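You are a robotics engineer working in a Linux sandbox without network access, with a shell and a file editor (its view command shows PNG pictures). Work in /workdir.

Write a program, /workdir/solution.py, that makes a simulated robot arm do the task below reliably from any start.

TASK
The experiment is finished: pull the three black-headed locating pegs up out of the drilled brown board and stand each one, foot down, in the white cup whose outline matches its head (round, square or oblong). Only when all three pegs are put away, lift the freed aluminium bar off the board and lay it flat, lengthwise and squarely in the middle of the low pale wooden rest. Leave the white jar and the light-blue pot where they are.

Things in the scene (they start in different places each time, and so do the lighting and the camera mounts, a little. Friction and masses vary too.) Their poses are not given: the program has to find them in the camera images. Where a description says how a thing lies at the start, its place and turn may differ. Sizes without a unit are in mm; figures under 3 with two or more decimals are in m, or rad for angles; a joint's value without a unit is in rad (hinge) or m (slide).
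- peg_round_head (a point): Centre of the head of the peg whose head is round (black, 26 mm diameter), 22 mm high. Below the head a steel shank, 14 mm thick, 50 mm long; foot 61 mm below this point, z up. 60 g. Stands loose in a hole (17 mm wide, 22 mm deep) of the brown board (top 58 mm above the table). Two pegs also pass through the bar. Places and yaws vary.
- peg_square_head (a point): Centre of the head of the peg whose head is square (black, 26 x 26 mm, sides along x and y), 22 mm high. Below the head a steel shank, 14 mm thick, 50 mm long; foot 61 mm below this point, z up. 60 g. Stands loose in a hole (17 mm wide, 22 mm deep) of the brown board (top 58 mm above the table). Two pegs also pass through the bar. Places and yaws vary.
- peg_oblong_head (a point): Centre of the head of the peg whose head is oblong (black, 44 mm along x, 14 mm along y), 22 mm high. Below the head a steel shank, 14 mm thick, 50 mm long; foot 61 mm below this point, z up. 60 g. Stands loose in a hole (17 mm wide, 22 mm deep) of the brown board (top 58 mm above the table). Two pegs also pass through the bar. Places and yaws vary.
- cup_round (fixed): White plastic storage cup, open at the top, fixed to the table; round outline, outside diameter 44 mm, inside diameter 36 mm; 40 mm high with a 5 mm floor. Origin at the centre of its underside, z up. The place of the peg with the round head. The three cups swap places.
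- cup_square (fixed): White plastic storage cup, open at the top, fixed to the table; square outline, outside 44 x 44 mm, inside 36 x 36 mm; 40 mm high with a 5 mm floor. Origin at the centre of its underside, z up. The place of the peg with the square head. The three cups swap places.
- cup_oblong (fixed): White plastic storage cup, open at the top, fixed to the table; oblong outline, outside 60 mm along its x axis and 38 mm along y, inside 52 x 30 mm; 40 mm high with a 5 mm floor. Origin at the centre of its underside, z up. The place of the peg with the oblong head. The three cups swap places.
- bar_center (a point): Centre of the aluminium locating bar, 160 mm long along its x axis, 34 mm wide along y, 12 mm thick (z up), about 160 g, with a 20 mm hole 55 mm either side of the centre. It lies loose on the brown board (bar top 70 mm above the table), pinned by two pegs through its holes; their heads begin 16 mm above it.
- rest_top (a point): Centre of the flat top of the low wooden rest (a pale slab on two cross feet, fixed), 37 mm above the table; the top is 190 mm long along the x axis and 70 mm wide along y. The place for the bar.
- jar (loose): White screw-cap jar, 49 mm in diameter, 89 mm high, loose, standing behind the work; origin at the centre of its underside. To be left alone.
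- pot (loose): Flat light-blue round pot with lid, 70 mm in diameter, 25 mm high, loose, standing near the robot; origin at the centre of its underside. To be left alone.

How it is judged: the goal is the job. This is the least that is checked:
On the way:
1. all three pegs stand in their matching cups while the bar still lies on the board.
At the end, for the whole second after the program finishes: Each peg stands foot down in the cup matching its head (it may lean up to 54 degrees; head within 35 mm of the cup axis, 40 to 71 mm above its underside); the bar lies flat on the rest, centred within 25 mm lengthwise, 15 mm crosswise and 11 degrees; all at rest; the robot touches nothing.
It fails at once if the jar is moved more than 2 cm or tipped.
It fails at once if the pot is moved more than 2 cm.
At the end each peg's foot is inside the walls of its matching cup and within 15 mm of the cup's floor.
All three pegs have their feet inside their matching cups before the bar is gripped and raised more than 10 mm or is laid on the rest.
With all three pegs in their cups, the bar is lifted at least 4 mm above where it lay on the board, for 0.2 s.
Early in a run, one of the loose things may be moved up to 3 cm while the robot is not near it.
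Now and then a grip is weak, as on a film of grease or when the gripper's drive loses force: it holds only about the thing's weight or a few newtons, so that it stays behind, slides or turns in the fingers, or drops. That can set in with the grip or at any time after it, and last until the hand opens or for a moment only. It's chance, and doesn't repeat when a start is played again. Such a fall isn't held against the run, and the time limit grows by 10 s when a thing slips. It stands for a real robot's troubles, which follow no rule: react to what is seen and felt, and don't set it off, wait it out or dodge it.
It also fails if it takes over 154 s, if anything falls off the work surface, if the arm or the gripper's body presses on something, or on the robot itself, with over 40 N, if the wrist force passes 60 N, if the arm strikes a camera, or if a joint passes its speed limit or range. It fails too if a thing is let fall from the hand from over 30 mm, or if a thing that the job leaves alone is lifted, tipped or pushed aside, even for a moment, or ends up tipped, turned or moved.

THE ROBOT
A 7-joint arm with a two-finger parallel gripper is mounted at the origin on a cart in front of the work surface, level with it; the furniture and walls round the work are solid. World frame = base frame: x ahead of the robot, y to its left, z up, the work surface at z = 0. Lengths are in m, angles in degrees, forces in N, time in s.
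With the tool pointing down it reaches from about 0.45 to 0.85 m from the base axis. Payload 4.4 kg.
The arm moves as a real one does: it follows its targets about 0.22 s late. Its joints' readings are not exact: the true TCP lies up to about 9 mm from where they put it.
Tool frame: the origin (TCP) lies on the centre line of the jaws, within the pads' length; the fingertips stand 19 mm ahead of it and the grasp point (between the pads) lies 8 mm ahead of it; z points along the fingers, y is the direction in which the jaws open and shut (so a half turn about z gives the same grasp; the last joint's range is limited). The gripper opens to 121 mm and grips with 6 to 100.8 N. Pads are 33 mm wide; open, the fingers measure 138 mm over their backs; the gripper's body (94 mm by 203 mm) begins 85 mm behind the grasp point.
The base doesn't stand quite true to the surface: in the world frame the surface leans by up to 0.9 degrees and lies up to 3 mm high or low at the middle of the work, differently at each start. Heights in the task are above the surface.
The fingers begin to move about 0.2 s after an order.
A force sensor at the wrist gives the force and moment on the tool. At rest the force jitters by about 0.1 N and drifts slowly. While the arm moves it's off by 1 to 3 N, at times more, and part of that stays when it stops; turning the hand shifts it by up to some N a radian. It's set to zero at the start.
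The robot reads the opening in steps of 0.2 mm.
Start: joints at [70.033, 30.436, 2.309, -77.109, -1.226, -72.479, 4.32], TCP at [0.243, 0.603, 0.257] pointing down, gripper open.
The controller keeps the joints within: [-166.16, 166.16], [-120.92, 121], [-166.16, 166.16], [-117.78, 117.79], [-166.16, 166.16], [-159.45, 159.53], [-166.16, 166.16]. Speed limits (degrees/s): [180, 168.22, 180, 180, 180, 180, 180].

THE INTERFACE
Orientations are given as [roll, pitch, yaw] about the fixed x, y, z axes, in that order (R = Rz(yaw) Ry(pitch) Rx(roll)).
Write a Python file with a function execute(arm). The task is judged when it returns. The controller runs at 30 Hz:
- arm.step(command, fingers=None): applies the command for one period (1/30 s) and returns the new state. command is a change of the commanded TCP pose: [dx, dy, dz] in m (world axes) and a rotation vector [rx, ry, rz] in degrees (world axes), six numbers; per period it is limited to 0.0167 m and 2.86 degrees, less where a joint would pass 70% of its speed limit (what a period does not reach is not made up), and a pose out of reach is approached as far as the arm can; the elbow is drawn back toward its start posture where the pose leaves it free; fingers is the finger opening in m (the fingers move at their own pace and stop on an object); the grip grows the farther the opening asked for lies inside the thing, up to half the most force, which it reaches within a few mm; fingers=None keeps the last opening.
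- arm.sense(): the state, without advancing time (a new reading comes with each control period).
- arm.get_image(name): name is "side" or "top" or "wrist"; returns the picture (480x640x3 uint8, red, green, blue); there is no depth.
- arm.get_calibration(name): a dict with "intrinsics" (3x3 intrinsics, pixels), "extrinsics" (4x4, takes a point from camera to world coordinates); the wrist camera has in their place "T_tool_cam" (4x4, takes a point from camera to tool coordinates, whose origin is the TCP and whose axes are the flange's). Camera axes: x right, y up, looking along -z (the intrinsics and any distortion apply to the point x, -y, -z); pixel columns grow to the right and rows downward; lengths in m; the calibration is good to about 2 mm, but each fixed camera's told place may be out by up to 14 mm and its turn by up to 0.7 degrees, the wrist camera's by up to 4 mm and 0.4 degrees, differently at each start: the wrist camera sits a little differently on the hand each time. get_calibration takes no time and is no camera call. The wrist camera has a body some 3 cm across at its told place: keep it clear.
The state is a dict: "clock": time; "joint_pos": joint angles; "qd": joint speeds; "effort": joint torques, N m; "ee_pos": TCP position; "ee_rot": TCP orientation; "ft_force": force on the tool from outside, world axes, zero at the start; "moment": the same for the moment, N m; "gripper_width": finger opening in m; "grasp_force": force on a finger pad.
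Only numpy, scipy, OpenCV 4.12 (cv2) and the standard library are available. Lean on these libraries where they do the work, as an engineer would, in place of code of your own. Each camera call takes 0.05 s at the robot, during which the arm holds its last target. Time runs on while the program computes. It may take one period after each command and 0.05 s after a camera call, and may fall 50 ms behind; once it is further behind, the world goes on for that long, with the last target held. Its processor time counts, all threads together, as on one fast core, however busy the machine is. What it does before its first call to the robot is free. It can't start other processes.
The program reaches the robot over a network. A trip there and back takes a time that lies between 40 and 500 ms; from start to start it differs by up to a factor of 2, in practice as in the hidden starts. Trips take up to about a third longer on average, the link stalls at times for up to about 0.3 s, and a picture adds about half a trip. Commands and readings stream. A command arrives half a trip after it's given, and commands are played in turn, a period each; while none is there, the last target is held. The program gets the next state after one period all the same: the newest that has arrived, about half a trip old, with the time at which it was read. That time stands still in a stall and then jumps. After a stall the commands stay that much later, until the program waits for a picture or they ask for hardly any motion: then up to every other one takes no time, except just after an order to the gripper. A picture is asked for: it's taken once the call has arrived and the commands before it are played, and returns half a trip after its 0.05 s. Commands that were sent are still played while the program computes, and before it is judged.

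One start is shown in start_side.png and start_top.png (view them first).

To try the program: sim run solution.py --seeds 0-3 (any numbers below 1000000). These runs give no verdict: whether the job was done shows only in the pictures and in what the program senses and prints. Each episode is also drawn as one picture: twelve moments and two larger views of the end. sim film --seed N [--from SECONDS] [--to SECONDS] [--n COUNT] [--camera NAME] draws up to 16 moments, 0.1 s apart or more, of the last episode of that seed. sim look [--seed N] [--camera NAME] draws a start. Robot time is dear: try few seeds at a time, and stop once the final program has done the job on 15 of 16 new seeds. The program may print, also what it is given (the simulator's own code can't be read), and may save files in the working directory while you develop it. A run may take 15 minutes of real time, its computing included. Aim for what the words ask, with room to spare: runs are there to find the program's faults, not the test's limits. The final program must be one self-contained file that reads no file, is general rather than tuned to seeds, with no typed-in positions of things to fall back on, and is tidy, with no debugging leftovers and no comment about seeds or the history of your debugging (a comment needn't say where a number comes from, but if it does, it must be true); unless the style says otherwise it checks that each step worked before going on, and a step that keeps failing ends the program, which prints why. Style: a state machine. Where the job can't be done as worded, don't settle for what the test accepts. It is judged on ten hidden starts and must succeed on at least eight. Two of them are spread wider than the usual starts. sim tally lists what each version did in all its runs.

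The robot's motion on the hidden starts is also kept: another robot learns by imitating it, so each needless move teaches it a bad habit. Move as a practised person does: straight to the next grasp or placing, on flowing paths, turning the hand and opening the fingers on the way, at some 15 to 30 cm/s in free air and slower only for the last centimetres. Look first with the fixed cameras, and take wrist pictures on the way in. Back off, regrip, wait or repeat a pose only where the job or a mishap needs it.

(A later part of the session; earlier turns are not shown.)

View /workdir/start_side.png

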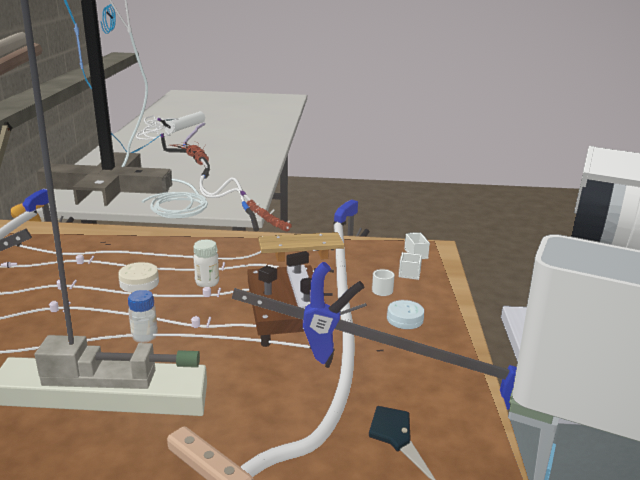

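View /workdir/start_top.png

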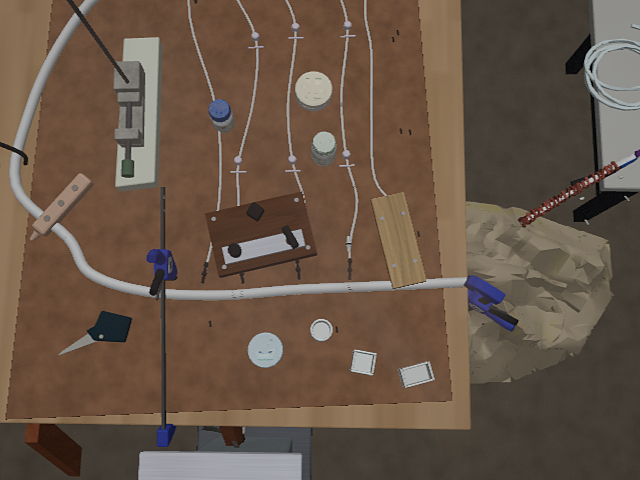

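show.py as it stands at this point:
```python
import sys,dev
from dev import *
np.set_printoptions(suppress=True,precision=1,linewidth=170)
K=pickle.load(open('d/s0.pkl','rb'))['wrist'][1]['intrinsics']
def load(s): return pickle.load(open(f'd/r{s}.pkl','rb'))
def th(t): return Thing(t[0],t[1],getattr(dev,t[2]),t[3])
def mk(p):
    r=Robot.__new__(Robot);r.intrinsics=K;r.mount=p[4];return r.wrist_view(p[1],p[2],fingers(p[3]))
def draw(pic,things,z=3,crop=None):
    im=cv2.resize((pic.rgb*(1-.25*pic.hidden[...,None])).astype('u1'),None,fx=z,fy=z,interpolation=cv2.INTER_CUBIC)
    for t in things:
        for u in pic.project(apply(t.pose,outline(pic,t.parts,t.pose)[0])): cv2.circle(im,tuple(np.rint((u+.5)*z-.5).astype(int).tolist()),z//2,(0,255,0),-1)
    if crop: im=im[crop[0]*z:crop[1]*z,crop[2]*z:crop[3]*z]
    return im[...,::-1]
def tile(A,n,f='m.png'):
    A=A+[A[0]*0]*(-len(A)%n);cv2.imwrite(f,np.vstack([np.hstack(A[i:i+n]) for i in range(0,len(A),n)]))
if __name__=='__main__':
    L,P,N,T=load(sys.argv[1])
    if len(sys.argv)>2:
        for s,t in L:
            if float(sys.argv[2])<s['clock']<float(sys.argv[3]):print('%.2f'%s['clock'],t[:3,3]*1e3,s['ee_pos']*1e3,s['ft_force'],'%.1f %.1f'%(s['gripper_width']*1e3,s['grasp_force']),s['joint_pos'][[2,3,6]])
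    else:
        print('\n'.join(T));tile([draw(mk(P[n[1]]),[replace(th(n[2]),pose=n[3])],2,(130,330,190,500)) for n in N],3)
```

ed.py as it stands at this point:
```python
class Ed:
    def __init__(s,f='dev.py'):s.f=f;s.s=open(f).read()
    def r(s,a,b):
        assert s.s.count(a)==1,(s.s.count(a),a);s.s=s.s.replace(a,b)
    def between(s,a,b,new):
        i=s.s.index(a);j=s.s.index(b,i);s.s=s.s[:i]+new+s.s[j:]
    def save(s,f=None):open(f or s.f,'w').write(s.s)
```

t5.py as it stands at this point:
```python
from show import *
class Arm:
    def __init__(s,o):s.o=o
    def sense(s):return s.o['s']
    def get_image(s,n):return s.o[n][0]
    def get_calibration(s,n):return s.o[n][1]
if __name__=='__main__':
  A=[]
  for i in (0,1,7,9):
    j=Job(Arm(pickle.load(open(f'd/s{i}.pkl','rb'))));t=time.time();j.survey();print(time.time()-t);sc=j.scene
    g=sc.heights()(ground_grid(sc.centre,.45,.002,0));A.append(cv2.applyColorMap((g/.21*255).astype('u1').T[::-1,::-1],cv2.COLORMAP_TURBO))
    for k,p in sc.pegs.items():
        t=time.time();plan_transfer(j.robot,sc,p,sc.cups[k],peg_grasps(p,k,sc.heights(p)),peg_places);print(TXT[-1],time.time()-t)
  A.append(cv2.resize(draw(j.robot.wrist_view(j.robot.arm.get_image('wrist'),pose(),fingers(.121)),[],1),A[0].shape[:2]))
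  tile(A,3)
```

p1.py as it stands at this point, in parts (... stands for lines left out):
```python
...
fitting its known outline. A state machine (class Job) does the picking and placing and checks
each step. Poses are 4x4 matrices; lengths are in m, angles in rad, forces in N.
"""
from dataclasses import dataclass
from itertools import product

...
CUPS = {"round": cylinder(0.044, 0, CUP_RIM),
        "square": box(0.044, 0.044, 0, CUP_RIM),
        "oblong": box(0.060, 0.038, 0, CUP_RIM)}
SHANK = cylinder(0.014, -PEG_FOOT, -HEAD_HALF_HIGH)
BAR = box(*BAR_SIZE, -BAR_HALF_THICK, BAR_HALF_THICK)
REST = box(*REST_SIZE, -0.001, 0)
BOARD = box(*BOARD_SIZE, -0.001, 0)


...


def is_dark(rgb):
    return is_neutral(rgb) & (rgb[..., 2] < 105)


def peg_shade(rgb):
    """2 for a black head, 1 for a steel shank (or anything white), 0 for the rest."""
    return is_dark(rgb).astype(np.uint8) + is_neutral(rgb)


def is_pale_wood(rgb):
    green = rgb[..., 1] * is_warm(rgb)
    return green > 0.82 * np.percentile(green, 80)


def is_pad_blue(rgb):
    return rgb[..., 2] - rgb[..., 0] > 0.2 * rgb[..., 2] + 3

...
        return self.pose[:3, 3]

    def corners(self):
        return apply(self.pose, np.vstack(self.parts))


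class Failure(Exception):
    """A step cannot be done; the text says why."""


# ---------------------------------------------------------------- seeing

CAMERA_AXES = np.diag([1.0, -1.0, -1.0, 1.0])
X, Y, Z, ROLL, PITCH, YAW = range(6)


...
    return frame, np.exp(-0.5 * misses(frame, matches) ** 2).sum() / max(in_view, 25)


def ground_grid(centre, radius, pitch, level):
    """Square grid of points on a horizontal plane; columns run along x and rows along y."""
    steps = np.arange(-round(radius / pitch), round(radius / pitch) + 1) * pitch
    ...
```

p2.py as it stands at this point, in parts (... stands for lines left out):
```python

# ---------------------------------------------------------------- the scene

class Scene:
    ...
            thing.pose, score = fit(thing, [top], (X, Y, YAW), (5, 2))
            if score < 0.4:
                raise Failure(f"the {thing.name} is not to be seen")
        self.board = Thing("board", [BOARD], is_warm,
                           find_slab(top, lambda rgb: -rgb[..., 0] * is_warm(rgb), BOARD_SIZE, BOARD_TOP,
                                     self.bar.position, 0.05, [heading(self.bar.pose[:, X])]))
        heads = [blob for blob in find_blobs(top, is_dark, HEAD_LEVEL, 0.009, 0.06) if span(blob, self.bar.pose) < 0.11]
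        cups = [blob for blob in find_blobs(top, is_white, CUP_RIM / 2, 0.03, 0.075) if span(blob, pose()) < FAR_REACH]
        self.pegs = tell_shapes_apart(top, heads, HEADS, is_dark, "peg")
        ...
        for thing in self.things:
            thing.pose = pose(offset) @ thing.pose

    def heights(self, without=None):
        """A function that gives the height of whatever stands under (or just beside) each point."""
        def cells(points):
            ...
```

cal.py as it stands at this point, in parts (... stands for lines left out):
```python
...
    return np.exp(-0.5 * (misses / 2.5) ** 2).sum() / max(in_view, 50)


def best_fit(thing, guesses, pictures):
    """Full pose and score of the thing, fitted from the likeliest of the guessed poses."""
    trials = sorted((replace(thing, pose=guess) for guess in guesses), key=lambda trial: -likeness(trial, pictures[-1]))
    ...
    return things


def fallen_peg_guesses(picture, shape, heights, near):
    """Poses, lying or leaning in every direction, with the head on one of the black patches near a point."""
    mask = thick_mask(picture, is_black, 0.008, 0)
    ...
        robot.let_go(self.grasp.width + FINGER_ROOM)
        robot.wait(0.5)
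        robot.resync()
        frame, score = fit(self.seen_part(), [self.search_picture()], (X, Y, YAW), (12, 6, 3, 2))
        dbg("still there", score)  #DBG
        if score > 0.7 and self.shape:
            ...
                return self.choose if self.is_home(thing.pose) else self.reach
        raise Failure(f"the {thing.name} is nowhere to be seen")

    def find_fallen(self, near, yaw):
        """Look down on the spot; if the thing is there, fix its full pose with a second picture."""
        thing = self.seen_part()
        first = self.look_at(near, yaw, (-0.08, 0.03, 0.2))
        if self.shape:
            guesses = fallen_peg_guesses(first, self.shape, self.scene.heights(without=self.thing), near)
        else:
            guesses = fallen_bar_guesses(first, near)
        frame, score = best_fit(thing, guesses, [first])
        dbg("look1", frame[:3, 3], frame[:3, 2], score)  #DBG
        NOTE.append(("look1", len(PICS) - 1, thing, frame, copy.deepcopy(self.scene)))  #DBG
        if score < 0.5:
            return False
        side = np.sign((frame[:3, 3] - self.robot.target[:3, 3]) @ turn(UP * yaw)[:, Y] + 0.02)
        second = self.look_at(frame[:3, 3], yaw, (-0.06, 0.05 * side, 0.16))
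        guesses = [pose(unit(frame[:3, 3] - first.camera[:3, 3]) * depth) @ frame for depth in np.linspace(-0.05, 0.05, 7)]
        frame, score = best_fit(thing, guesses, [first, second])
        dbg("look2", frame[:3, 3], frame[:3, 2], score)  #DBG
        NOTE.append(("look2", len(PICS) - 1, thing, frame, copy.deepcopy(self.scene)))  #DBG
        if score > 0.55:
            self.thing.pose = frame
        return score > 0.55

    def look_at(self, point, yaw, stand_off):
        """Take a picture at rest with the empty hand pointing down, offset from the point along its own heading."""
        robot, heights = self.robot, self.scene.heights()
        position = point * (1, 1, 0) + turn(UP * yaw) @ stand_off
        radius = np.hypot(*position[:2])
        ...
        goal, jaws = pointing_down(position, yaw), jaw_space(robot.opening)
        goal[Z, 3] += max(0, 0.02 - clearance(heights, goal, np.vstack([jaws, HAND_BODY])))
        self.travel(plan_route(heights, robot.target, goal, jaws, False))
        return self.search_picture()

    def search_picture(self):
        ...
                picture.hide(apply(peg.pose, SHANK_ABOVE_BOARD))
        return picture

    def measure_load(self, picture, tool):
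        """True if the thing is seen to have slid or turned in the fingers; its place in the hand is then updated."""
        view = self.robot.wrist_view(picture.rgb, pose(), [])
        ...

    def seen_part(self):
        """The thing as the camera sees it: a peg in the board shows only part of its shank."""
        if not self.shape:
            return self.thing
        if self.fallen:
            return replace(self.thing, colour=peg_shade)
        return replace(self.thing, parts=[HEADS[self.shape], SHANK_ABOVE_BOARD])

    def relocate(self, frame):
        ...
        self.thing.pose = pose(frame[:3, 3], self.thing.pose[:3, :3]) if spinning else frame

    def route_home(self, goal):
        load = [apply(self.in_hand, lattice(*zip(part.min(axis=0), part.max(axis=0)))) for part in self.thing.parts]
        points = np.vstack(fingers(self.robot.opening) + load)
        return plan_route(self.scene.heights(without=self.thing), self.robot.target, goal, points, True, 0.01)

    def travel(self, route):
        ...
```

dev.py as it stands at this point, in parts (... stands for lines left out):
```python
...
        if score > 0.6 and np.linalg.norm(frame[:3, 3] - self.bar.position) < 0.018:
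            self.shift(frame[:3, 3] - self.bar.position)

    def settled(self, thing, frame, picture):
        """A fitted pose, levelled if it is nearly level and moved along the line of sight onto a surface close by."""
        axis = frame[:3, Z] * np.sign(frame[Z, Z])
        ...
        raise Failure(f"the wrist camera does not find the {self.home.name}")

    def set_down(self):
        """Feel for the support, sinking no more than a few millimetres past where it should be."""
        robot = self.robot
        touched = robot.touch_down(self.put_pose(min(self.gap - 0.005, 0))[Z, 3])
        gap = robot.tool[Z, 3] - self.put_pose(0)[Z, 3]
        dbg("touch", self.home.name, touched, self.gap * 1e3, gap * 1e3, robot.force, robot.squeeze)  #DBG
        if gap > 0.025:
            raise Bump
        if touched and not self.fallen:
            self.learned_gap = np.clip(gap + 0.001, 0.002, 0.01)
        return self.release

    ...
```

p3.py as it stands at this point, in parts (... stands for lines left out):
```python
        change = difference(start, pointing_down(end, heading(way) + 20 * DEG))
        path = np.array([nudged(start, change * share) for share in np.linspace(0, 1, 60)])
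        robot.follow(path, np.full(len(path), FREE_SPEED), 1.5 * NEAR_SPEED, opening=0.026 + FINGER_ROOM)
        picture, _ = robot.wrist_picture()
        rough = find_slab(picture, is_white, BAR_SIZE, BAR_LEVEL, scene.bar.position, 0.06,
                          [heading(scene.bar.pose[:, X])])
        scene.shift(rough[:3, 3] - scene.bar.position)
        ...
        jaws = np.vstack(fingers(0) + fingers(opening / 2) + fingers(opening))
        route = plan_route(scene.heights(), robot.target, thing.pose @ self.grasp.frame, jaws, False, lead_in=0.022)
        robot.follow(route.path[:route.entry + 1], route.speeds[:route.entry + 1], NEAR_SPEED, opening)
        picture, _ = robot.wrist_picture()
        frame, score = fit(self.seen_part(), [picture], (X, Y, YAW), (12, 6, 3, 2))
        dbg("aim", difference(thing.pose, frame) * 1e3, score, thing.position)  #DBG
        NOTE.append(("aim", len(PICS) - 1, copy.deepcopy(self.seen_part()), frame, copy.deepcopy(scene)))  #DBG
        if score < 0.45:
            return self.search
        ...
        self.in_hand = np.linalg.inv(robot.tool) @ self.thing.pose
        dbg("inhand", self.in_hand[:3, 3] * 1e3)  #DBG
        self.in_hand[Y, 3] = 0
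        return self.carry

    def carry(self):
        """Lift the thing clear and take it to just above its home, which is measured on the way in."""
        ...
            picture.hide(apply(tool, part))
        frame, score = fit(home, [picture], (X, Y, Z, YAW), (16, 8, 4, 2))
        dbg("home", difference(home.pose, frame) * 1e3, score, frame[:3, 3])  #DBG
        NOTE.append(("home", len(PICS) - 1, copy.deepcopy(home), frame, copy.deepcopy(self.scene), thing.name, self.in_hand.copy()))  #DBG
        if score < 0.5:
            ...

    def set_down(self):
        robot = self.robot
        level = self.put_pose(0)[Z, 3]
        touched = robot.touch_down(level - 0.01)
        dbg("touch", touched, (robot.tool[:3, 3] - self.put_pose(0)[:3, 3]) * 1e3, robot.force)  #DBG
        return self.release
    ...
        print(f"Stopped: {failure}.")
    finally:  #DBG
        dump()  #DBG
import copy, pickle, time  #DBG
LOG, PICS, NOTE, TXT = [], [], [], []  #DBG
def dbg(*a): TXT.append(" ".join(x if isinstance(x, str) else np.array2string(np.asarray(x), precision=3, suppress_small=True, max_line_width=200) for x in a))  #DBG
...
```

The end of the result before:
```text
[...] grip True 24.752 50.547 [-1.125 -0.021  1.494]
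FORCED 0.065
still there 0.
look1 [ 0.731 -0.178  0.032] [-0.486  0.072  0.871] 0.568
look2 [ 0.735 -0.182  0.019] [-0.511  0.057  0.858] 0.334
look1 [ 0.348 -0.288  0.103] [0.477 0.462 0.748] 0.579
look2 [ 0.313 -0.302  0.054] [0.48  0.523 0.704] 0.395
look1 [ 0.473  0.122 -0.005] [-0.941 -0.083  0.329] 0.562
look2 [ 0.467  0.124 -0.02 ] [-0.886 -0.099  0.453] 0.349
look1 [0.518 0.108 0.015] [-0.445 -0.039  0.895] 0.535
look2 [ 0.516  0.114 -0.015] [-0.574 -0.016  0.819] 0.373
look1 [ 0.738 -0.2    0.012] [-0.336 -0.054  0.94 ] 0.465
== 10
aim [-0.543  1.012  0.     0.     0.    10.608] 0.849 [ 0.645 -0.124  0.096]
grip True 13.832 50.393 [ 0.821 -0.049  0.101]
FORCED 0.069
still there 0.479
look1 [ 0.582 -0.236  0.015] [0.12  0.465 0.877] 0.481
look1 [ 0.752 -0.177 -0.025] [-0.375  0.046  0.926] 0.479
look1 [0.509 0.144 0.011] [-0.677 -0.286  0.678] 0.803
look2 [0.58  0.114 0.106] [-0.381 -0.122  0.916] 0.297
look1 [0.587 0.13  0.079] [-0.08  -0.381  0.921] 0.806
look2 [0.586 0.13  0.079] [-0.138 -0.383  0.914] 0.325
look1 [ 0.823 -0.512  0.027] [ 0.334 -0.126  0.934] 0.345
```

```bash
cd /workdir; for i in 5 6 7 8 9 10; do cp d/r$i.pkl d/r10$i.pkl; done; python3 -c "
from show import *
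A=[]
for s,k in ((8,4),(9,4),(10,3)):
  L,P,N,T=load(s);A+=[draw(mk(P[n[1]]),[replace(th(n[2]),pose=n[3])],1,(0,330,0,640)) for n in N if 'look' in n[0]][:k]
L,P,N,T=load(7);i=[n[0] for n in N].index('look2');A+=[draw(mk(P[n[1]]),[replace(th(n[2]),pose=n[3])],2,(165,330,160,480)) for n in N[i:i+8] if n[0]!='home']
tile(A,3)"
```

View /workdir/m.png

View /workdir/pics/film_28_9.png

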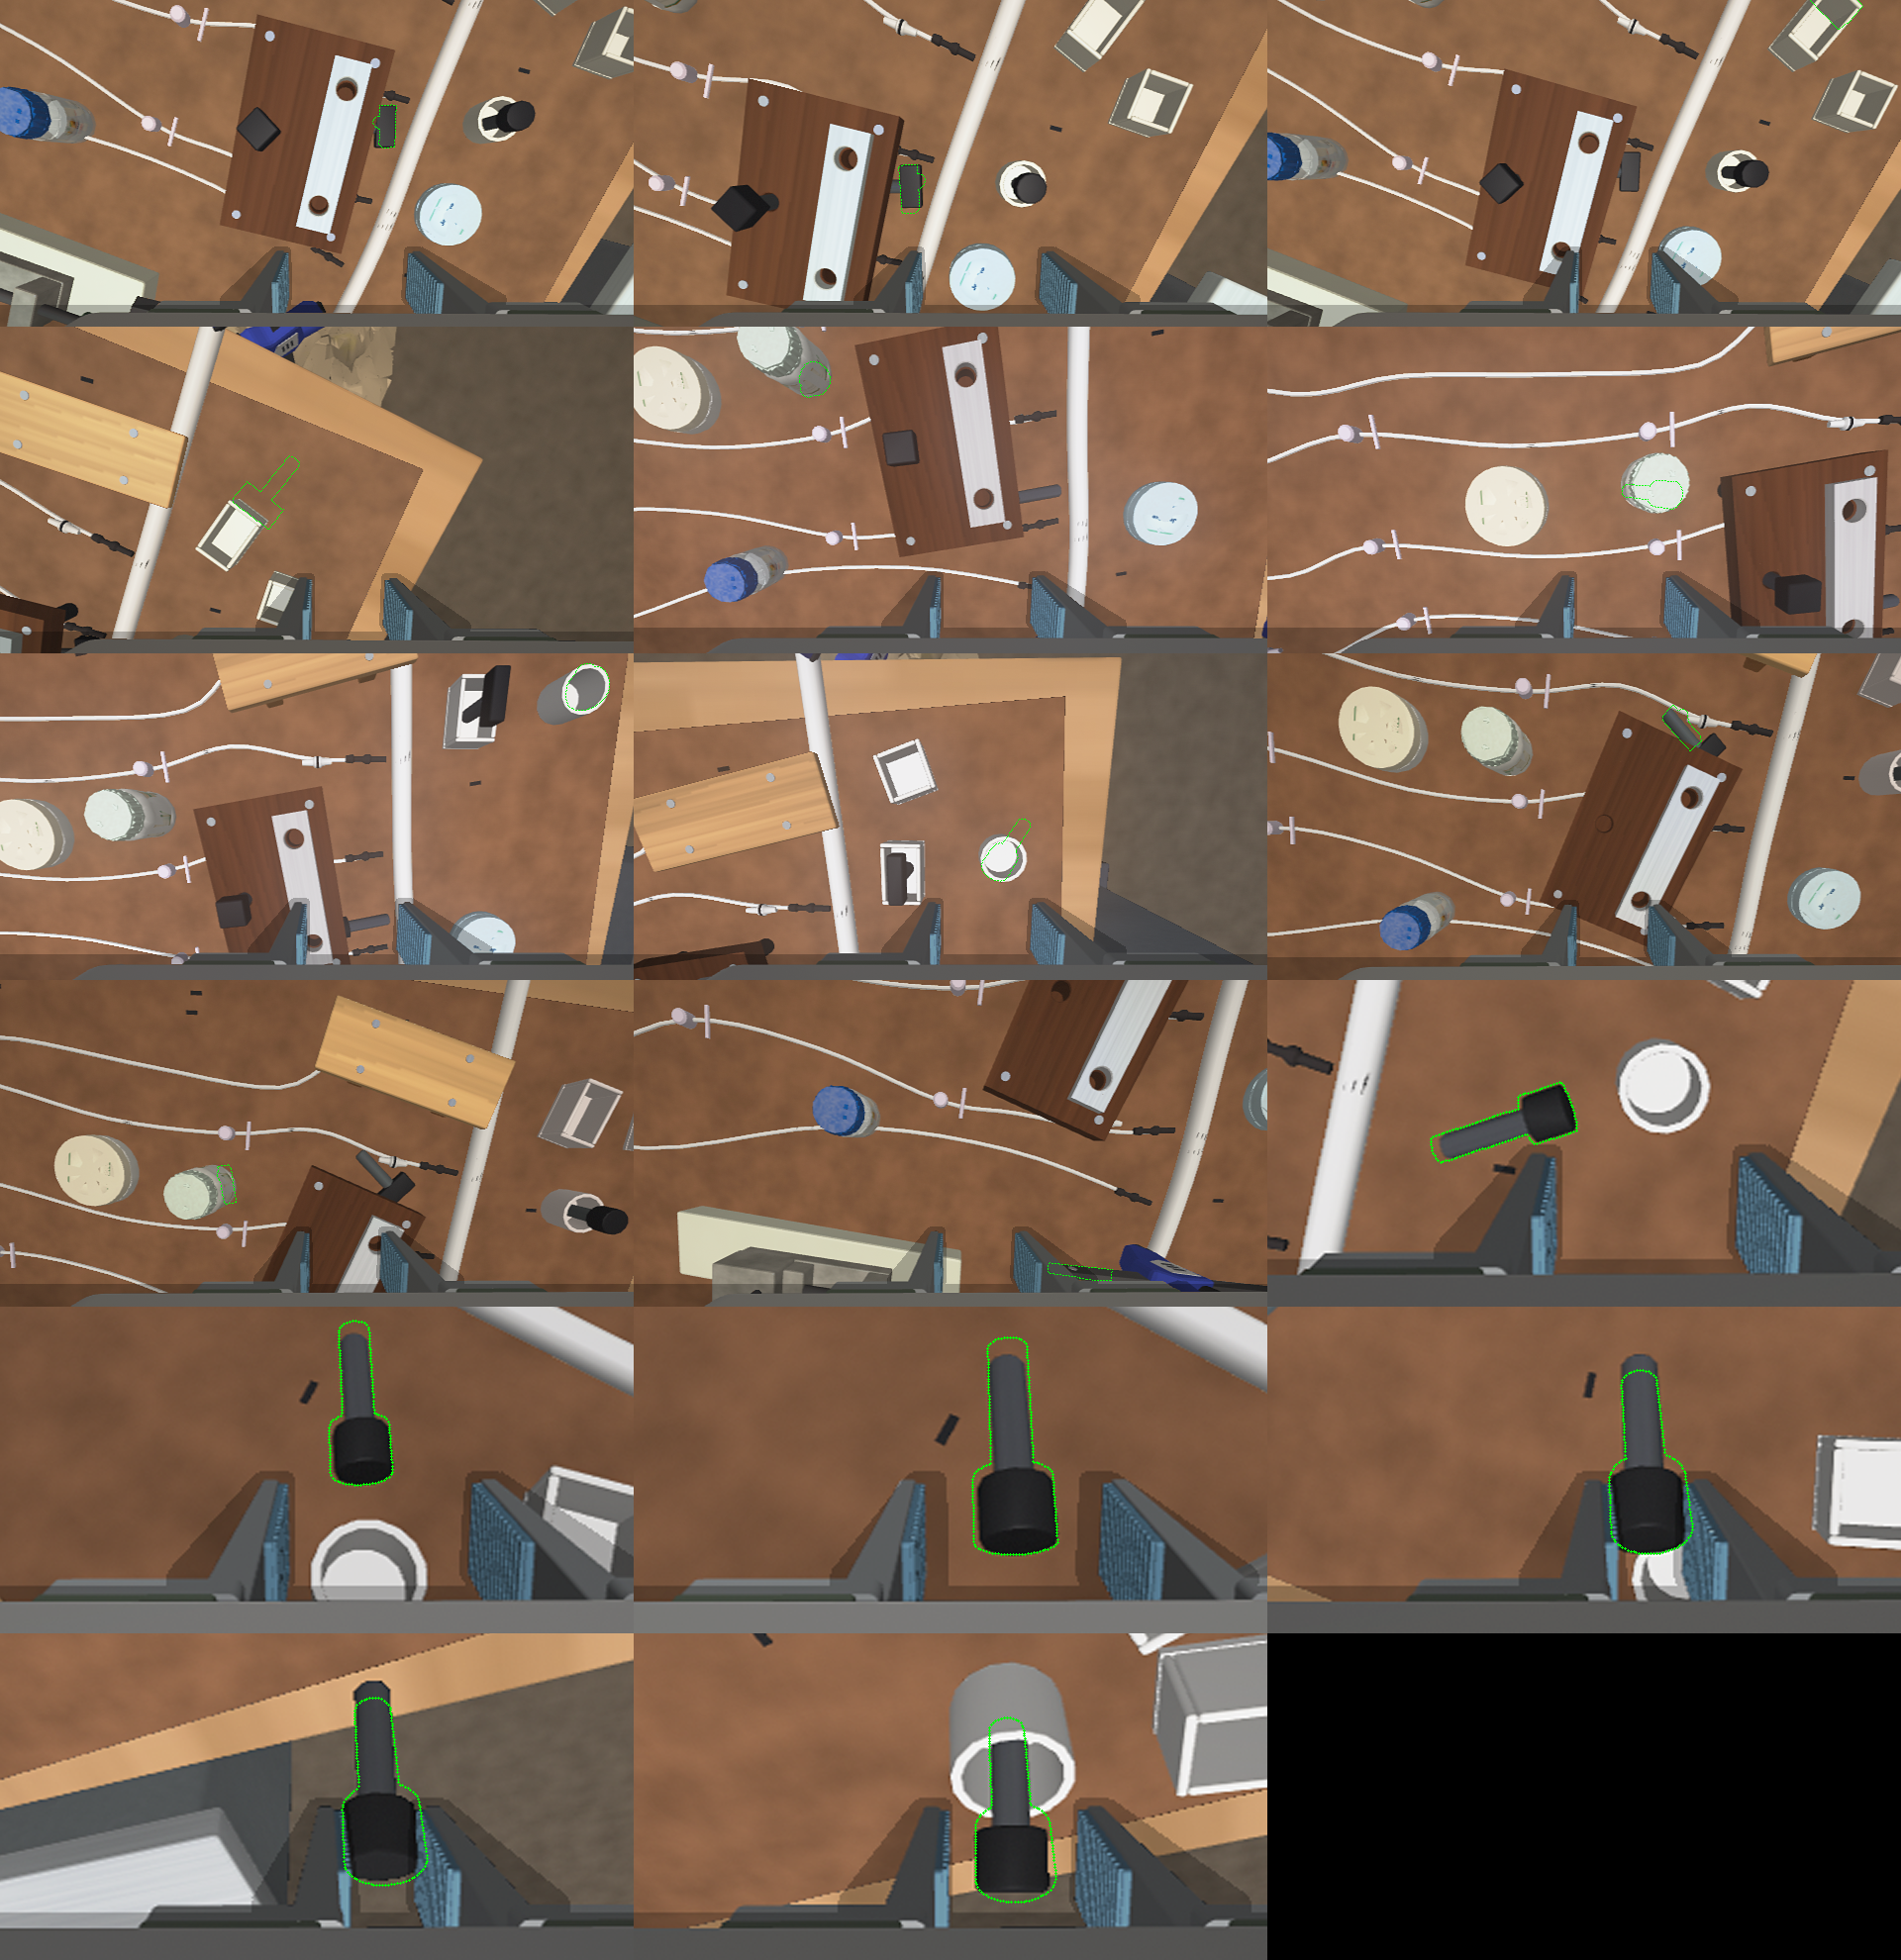

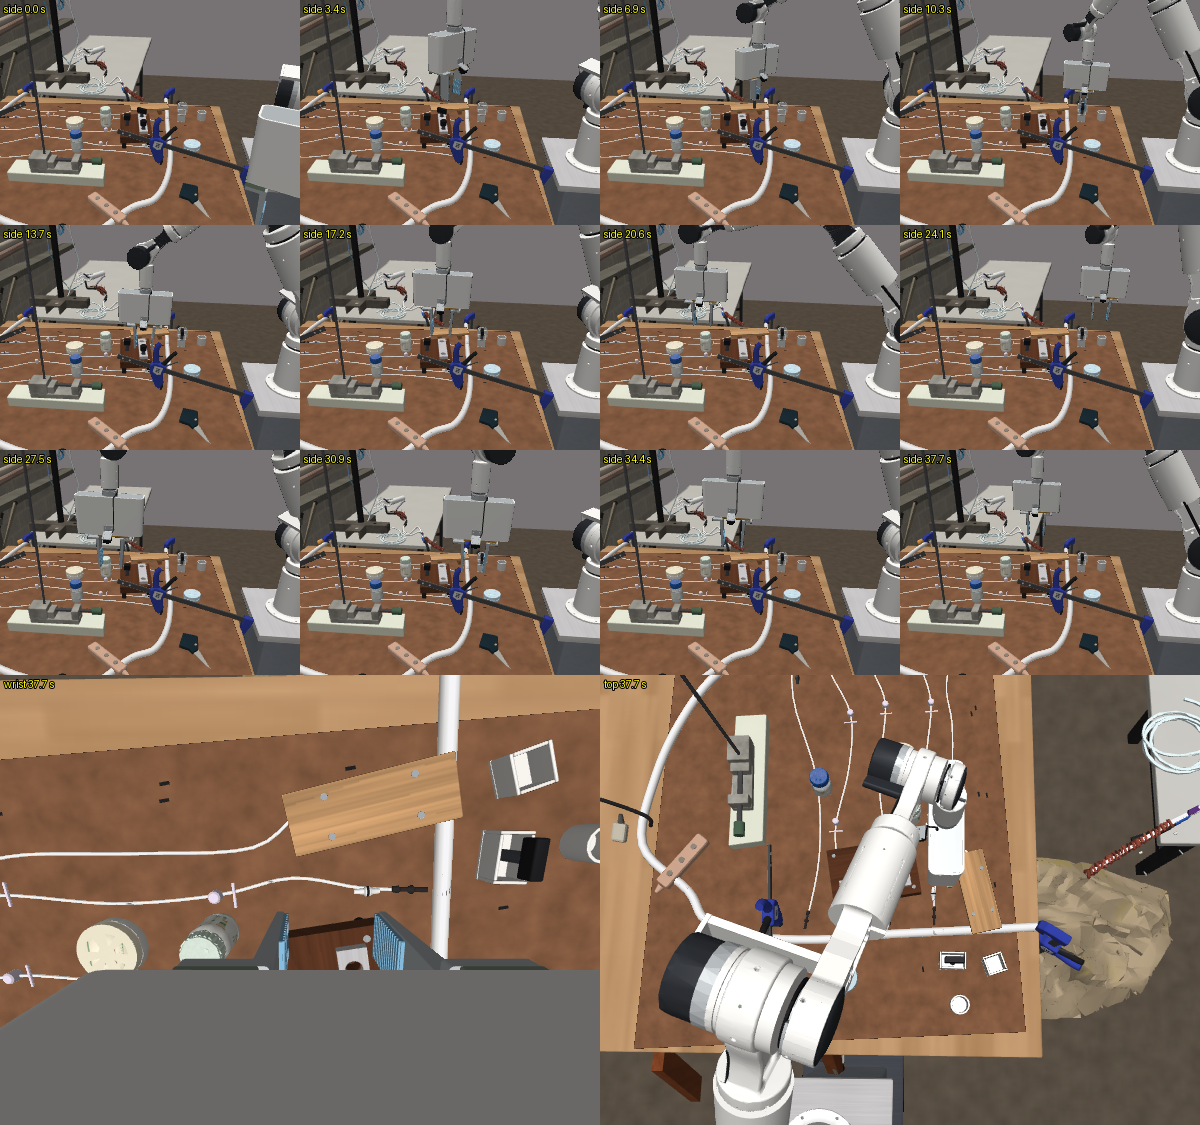

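```bash
cd /workdir; python3 - <<'E'
from ed import *
e=Ed()
e.r("BOARD = box(*BOARD_SIZE, -0.001, 0)","BOARD = box(*BOARD_SIZE, -0.028, 0)")
e.r('''def is_pad_blue''','''def is_dark_wood(rgb):
    red = rgb[..., 0]
    return is_warm(rgb) & (red < np.percentile(red, (25, 75)).mean())


def is_pad_blue''')
e.r('Thing("board", [BOARD], is_warm,','Thing("board", [BOARD], is_dark_wood,')
e.r("        heads = [blob for","        self.board.pose, _ = fit(self.board, [top], (X, Y, YAW), (8, 3))\n        heads = [blob for")
e.between("def peg_shade","def is_pale_wood","")
e.r('''        if not self.shape:
            return self.thing
        if self.fallen:
            return replace(self.thing, colour=peg_shade)
''','''        if self.fallen or not self.shape:
            return self.thing
''')
e.r("(rgb[..., 2] < 105)","(rgb[..., 1] < 108)")
e.between("def best_fit(","def ground_grid",'''def best_fit(thing, guesses, pictures, free):
    """Pose and score of the thing, fitted from those guessed poses that its colour fills best."""
    picture = pictures[-1]
    inner = np.vstack([part.mean(axis=0) + (part[::1 if len(part) == 8 else 7] - part.mean(axis=0)) * share
                       for part in thing.parts for share in (0.2, 0.5, 0.75)])

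    def evidence(frames):
        pixels = picture.project(apply(frames, inner))
        return np.where(thing.colour(picture.colours(pixels)), 1, -1) * picture.shows(pixels)

    results = [(thing.pose, 0.0)]
    for index in np.argsort(-evidence(np.array(guesses)).sum(axis=1))[:10] if guesses else []:
        frame, score = fit(replace(thing, pose=guesses[index]), pictures, free, (8, 4, 3, 2))
        votes = evidence(frame[None])
        if votes.mean() > 0.2 and -0.02 < frame[Z, 3] < 0.125:
            results.append((frame, score * min(1.0, 0.25 + votes.sum() / np.abs(votes).sum())))
    return max(results, key=lambda result: result[1])


''')
e.between("def fallen_peg_guesses","# ---------------------------------------------------------------- the scene",'''def dark_spots(picture, near):
    """The pixel at the thickest part of each peg-sized dark patch, nearest to the point first."""
    mask = thick_mask(picture, is_dark, 0.012, 0)
    bulk = cv2.GaussianBlur(mask.astype(np.float32), None, 7)
    count, labels, stats, _ = cv2.connectedComponentsWithStats(mask)
    pixels = [cv2.minMaxLoc(bulk, (labels == label).astype(np.uint8))[3]
              for label in range(1, count) if 150 < stats[label, cv2.CC_STAT_AREA] < 5000]
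    distances = [np.linalg.norm((picture.on_level([pixel], 0.02)[0] - near)[:2]) for pixel in pixels]
    return [pixel for distance, pixel in sorted(zip(distances, pixels))[:5] if distance < 0.25]


def peg_guesses(picture, pixel, attitudes):
    """Poses that put some part of a peg on the pixel, in every heading, for each (head level, tilt, spin)."""
    guesses = []
    for (level, tilt, spin), yaw in product(attitudes, np.arange(0, 360, 12) * DEG):
        rotation = turn(UP * yaw) @ turn((0, tilt * DEG, 0)) @ turn(UP * spin * DEG)
        for below_head in (0, 0.012, 0.024, 0.036, 0.048):
            offset = rotation[:, Z] * below_head
            guesses.append(pose(picture.on_level([pixel], level - offset[Z])[0] + offset, rotation))
    return guesses


''')
e.r('''SHANK = cyl''','''# The ways a peg lies on a flat surface: height of the head's centre, tilt from upright and spin in degrees.
LYING = {"round": [(0.0142, 83, 0)], "square": [(0.0142, 83, 0)], "oblong": [(0.007, 90, 90), (0.0242, 73.3, 0)]}
SHANK = cyl''')
e.r("X, Y, Z, ROLL, PITCH, YAW = range(6)","X, Y, Z, ROLL, PITCH, YAW = ANY_WAY = range(6)\nON_SURFACE = (X, Y, YAW)")
e.between("    def settled(","    def heights(self",'''    def view_of(self, thing, level, picture):
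        """A copy of the picture in which whatever could hide the thing at that level is masked."""
        view = copy(picture)
        view.hidden = picture.hidden.copy()
        for peg in self.pegs.values():
            if peg is not thing:
                view.hide(apply(peg.pose, 1.15 * peg.parts[0]))
                view.hide(apply(peg.pose, SHANK_ABOVE_BOARD))
        for slab in (self.board, self.rest):
            if slab.position[Z] > level + 0.008:
                view.hide(slab.corners())
        return view

    def locate(self, thing, shape, picture, near):
        """Pose and score of a fallen peg or bar (shape None), and the ways in which that pose is in doubt.

        A pose lying flat on a known surface is preferred to one propped up on something.
        """
        surfaces = (self.centre[Z], self.rest.position[Z], self.board.position[Z])
        open_view, tries = self.view_of(thing, np.inf, picture), []
        for surface in surfaces:
            view = self.view_of(thing, surface, picture)
            if shape:
                attitudes = [(surface + level, tilt, spin) for level, tilt, spin in LYING[shape]]
                tries += [(peg_guesses(view, pixel, attitudes), view, ON_SURFACE) for pixel in dark_spots(view, near)]
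            else:
                guess = find_slab(view, is_white, BAR_SIZE, surface + BAR_HALF_THICK, near, 0.16)
                tries += [([guess], view, ON_SURFACE), ([guess], open_view, ANY_WAY)]
        if shape:
            attitudes = list(product((0.025, 0.06), (15, 45, 70, 105), (0, 90) if shape == "oblong" else (0,)))
            tries += [(peg_guesses(picture, pixel, attitudes), open_view, ANY_WAY)
                      for pixel in dark_spots(open_view, near)]
        heights, results = self.heights(without=thing), [(thing.pose, 0.0, ANY_WAY)]
        for guesses, view, free in tries:
            frame, score = best_fit(thing, guesses, [view], free)
            body = apply(frame, thing.body())
            if (body[:, Z] - heights(body)).min() < 0.012 and (free is ANY_WAY or np.median(heights(body)) > body[:, Z].min() - 0.012):
                results.append((frame, score, free))
        return max(results, key=lambda result: result[1] * (0.72 if result[2] is ANY_WAY else 1.0))

''')
e.r('''        return apply(self.pose, np.vstack(self.parts))
''','''        return apply(self.pose, np.vstack(self.parts))

    def body(self):
        """Points that fill it, in its own frame."""
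        return np.vstack([lattice(*zip(part.min(axis=0), part.max(axis=0)), pitch=0.012) for part in self.parts])
''')
e.between("        load = [apply(self.in_hand, lattice","        return plan_route","        points = np.vstack([*fingers(self.robot.opening), apply(self.in_hand, self.thing.body())])\n")
e.r("from dataclasses","from copy import copy\nfrom dataclasses")
e.s=e.s.replace("copy.deepcopy","deepcopy").replace("import copy, pickle, time  #DBG","import pickle, time; from copy import deepcopy  #DBG")
e.between("    def find_fallen(","    def look_at(",'''    def find_fallen(self, near, yaw):
        """Look down on the spot; if the thing seems to be there, make sure with a second, closer picture."""
        scene, thing = self.scene, self.thing
        first = self.look_at(near, yaw, (-0.07, 0.03, 0.2))
        frame, score, free = scene.locate(thing, self.shape, first, near)
        dbg("look1", frame[:3, 3], frame[:3, 2], score, len(free))  #DBG
        NOTE.append(("look1", len(PICS) - 1, deepcopy(thing), frame, deepcopy(self.scene)))  #DBG
        if score < 0.45:
            return False
        point = frame[:3, 3]
        if free is ON_SURFACE:
            second = self.look_at(point + 0.04 * unit(point - scene.board.position), yaw, (-0.06, 0, 0.15))
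            views, guesses = [scene.view_of(thing, point[Z], second)], [frame]
        else:
            side = np.sign((point - first.camera[:3, 3]) @ turn(UP * yaw)[:, Y])
            second = self.look_at(point, yaw, (-0.06, 0.07 * side, 0.16))
            views = [scene.view_of(thing, np.inf, picture) for picture in (first, second)]
            guesses = [pose(unit(point - first.camera[:3, 3]) * depth) @ frame for depth in np.linspace(-0.04, 0.04, 7)]
        frame, score = best_fit(thing, guesses, views, free)
        dbg("look2", frame[:3, 3], frame[:3, 2], score)  #DBG
        NOTE.append(("look2", len(PICS) - 1, deepcopy(thing), frame, deepcopy(self.scene)))  #DBG
        if score > 0.5:
            thing.pose = frame
        return score > 0.5

''')
e.between("        return self.search_picture()","    def measure_load",'''        return robot.wrist_picture()[0]

    def picture_of_thing(self):
        return self.scene.view_of(self.thing, self.thing.corners()[:, Z].max() - 0.02 * bool(self.shape), self.robot.wrist_picture()[0])

''')
e.r("self.search_picture()","self.picture_of_thing()")
e.r("        picture, _ = robot.wrist_picture()\n        frame, score = fit_nearby","        picture = self.picture_of_thing()\n        frame, score = fit_nearby")
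e.r("        picture, _ = robot.wrist_picture()\n        frame, score = fit(self.seen_part(), [picture], (X, Y), ","        frame, score = fit(self.seen_part(), [self.picture_of_thing()], (X, Y), ")
e.r("        return self.carry\n",'''        return self.pull_out if self.fallen else self.carry

    def pull_out(self):
        """If a fallen thing lies partly under the board or the rest, draw it out sideways by the shortest free way."""
        robot, scene, start = self.robot, self.scene, pose(UP * 0.001) @ self.robot.target
        body, tips = apply(self.in_hand, self.thing.body()), np.vstack(fingers(robot.opening))
        heights = scene.heights(without=self.thing)

        def covered(frames):
            points = apply(frames, body)
            beneath = [apply(np.linalg.inv(slab.pose), points) for slab in (scene.board, scene.rest)]
            return np.any([np.all(np.abs(local[..., :2]) < np.divide(size, 2) + 0.006, axis=-1) & (local[..., Z] < -0.02)
                           for local, size in zip(beneath, (BOARD_SIZE, REST_SIZE))], axis=0)

        def trouble(change):
            frames = np.array([nudged(start, change * share) for share in np.linspace(0.1, 1, 8)])
            points, finger_points = apply(frames, body), apply(frames, tips)
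            rubs = ((points[..., Z] < heights(points) - 0.008) & ~covered(frames)).sum()
            knocks = (finger_points[..., Z] < heights(finger_points) - 0.005).sum()
            return rubs + 3 * knocks + 200 * np.linalg.norm(change[:2]) + 5 * abs(change[YAW])

        if covered(start).any() and self.thing.corners()[:, Z].max() < scene.board.position[Z] - 0.008:
            changes = [np.r_[offset, 0, 0, yaw * DEG] for yaw in range(-90, 91, 15)
                       for offset in lattice((-0.048, 0.048), (-0.048, 0.048), (0, 0), pitch=0.008)
                       if abs(robot.joints[-1] - yaw * DEG) < JOINT_LIMITS[-1] - 8 * DEG]
            ways = [change for change in changes if not covered(nudged(start, change)).any()]
            if not ways:
                raise Failure(f"the {self.thing.name} cannot be drawn out from where it fell")
            way = min(ways, key=trouble)
            dbg("pull", way, trouble(way))  #DBG
            robot.go_straight(nudged(start, way), NEAR_SPEED / 2)
        return self.carry
''')
e.r("np.clip(gap + 0.001, 0.002, 0.01)","np.clip((self.learned_gap + 2 * gap) / 3 + 0.001, 0.004, 0.01)")
e.r("self.put_pose(min(self.gap - 0.005, 0))","self.put_pose(0)")
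e.r("sinking no more than a few millimetres past where it should be.","but not so deep that the fingertips could reach a cup's rim.")
e.save()
E
cat > t12.py <<'E'
from t5 import *
A=[]
for sd,k in ((5,3),(6,2),(7,1),(8,2),(9,2),(10,2)):
    j=Job(Arm(pickle.load(open(f'd/s{sd}.pkl','rb'))));j.survey();sc=j.scene
    L,P,N,T=load('10%d'%sd)
    for n in [n for n in N if n[0]=='look1'][:k]:
        sc.shift(n[4][2][3][:3,3]-sc.bar.position)
        for t,o in list(zip(sc.things,n[4]))[1:]:t.pose=o[3]
        sh=n[2][0].split()[0];pic=mk(P[n[1]]);t=time.time();f,s,fr=sc.locate(sc.pegs[sh],sh,pic,pic.camera[:3,3]);print(sd,f[:3,3]*1e3,f[2,2].round(2),round(s,2),len(fr),round(time.time()-t,1))
        A.append(draw(pic,[replace(sc.pegs[sh],pose=f),sc.board],1,(0,330,0,640)))
tile(A,3)
E
python3 t12.py
```

View /workdir/m.png

```text
5 [ 524.6 -226.7    5.1] 0.0 0.89 3 2.4
5 [ 532.3 -227.3   22.3] 0.29 0.98 3 1.1
5 [ 524.  -227.     5.1] 0.0 0.89 3 2.7
6 [ 416.1 -248.4   23.9] 0.29 0.82 3 1.0
6 [557.9 -49.8  81.8] 1.0 0.96 6 1.0
7 [ 372.2 -261.9   13.7] 0.12 0.83 3 1.8
8 [500.3 -95.7  58.6] 0.29 0.59 3 1.9
8 [ 495.6 -114.6    4.4] 0.0 0.88 3 1.8
9 [531.9 -60.    3.9] 0.12 0.93 3 0.7
9 [533.7 -55.7   3.9] 0.12 0.96 3 0.8
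10 [ 550.7 -215.5    6.3] 0.0 0.94 3 2.6
10 [ 550.3 -213.8    6.3] 0.0 0.92 3 0.9
```

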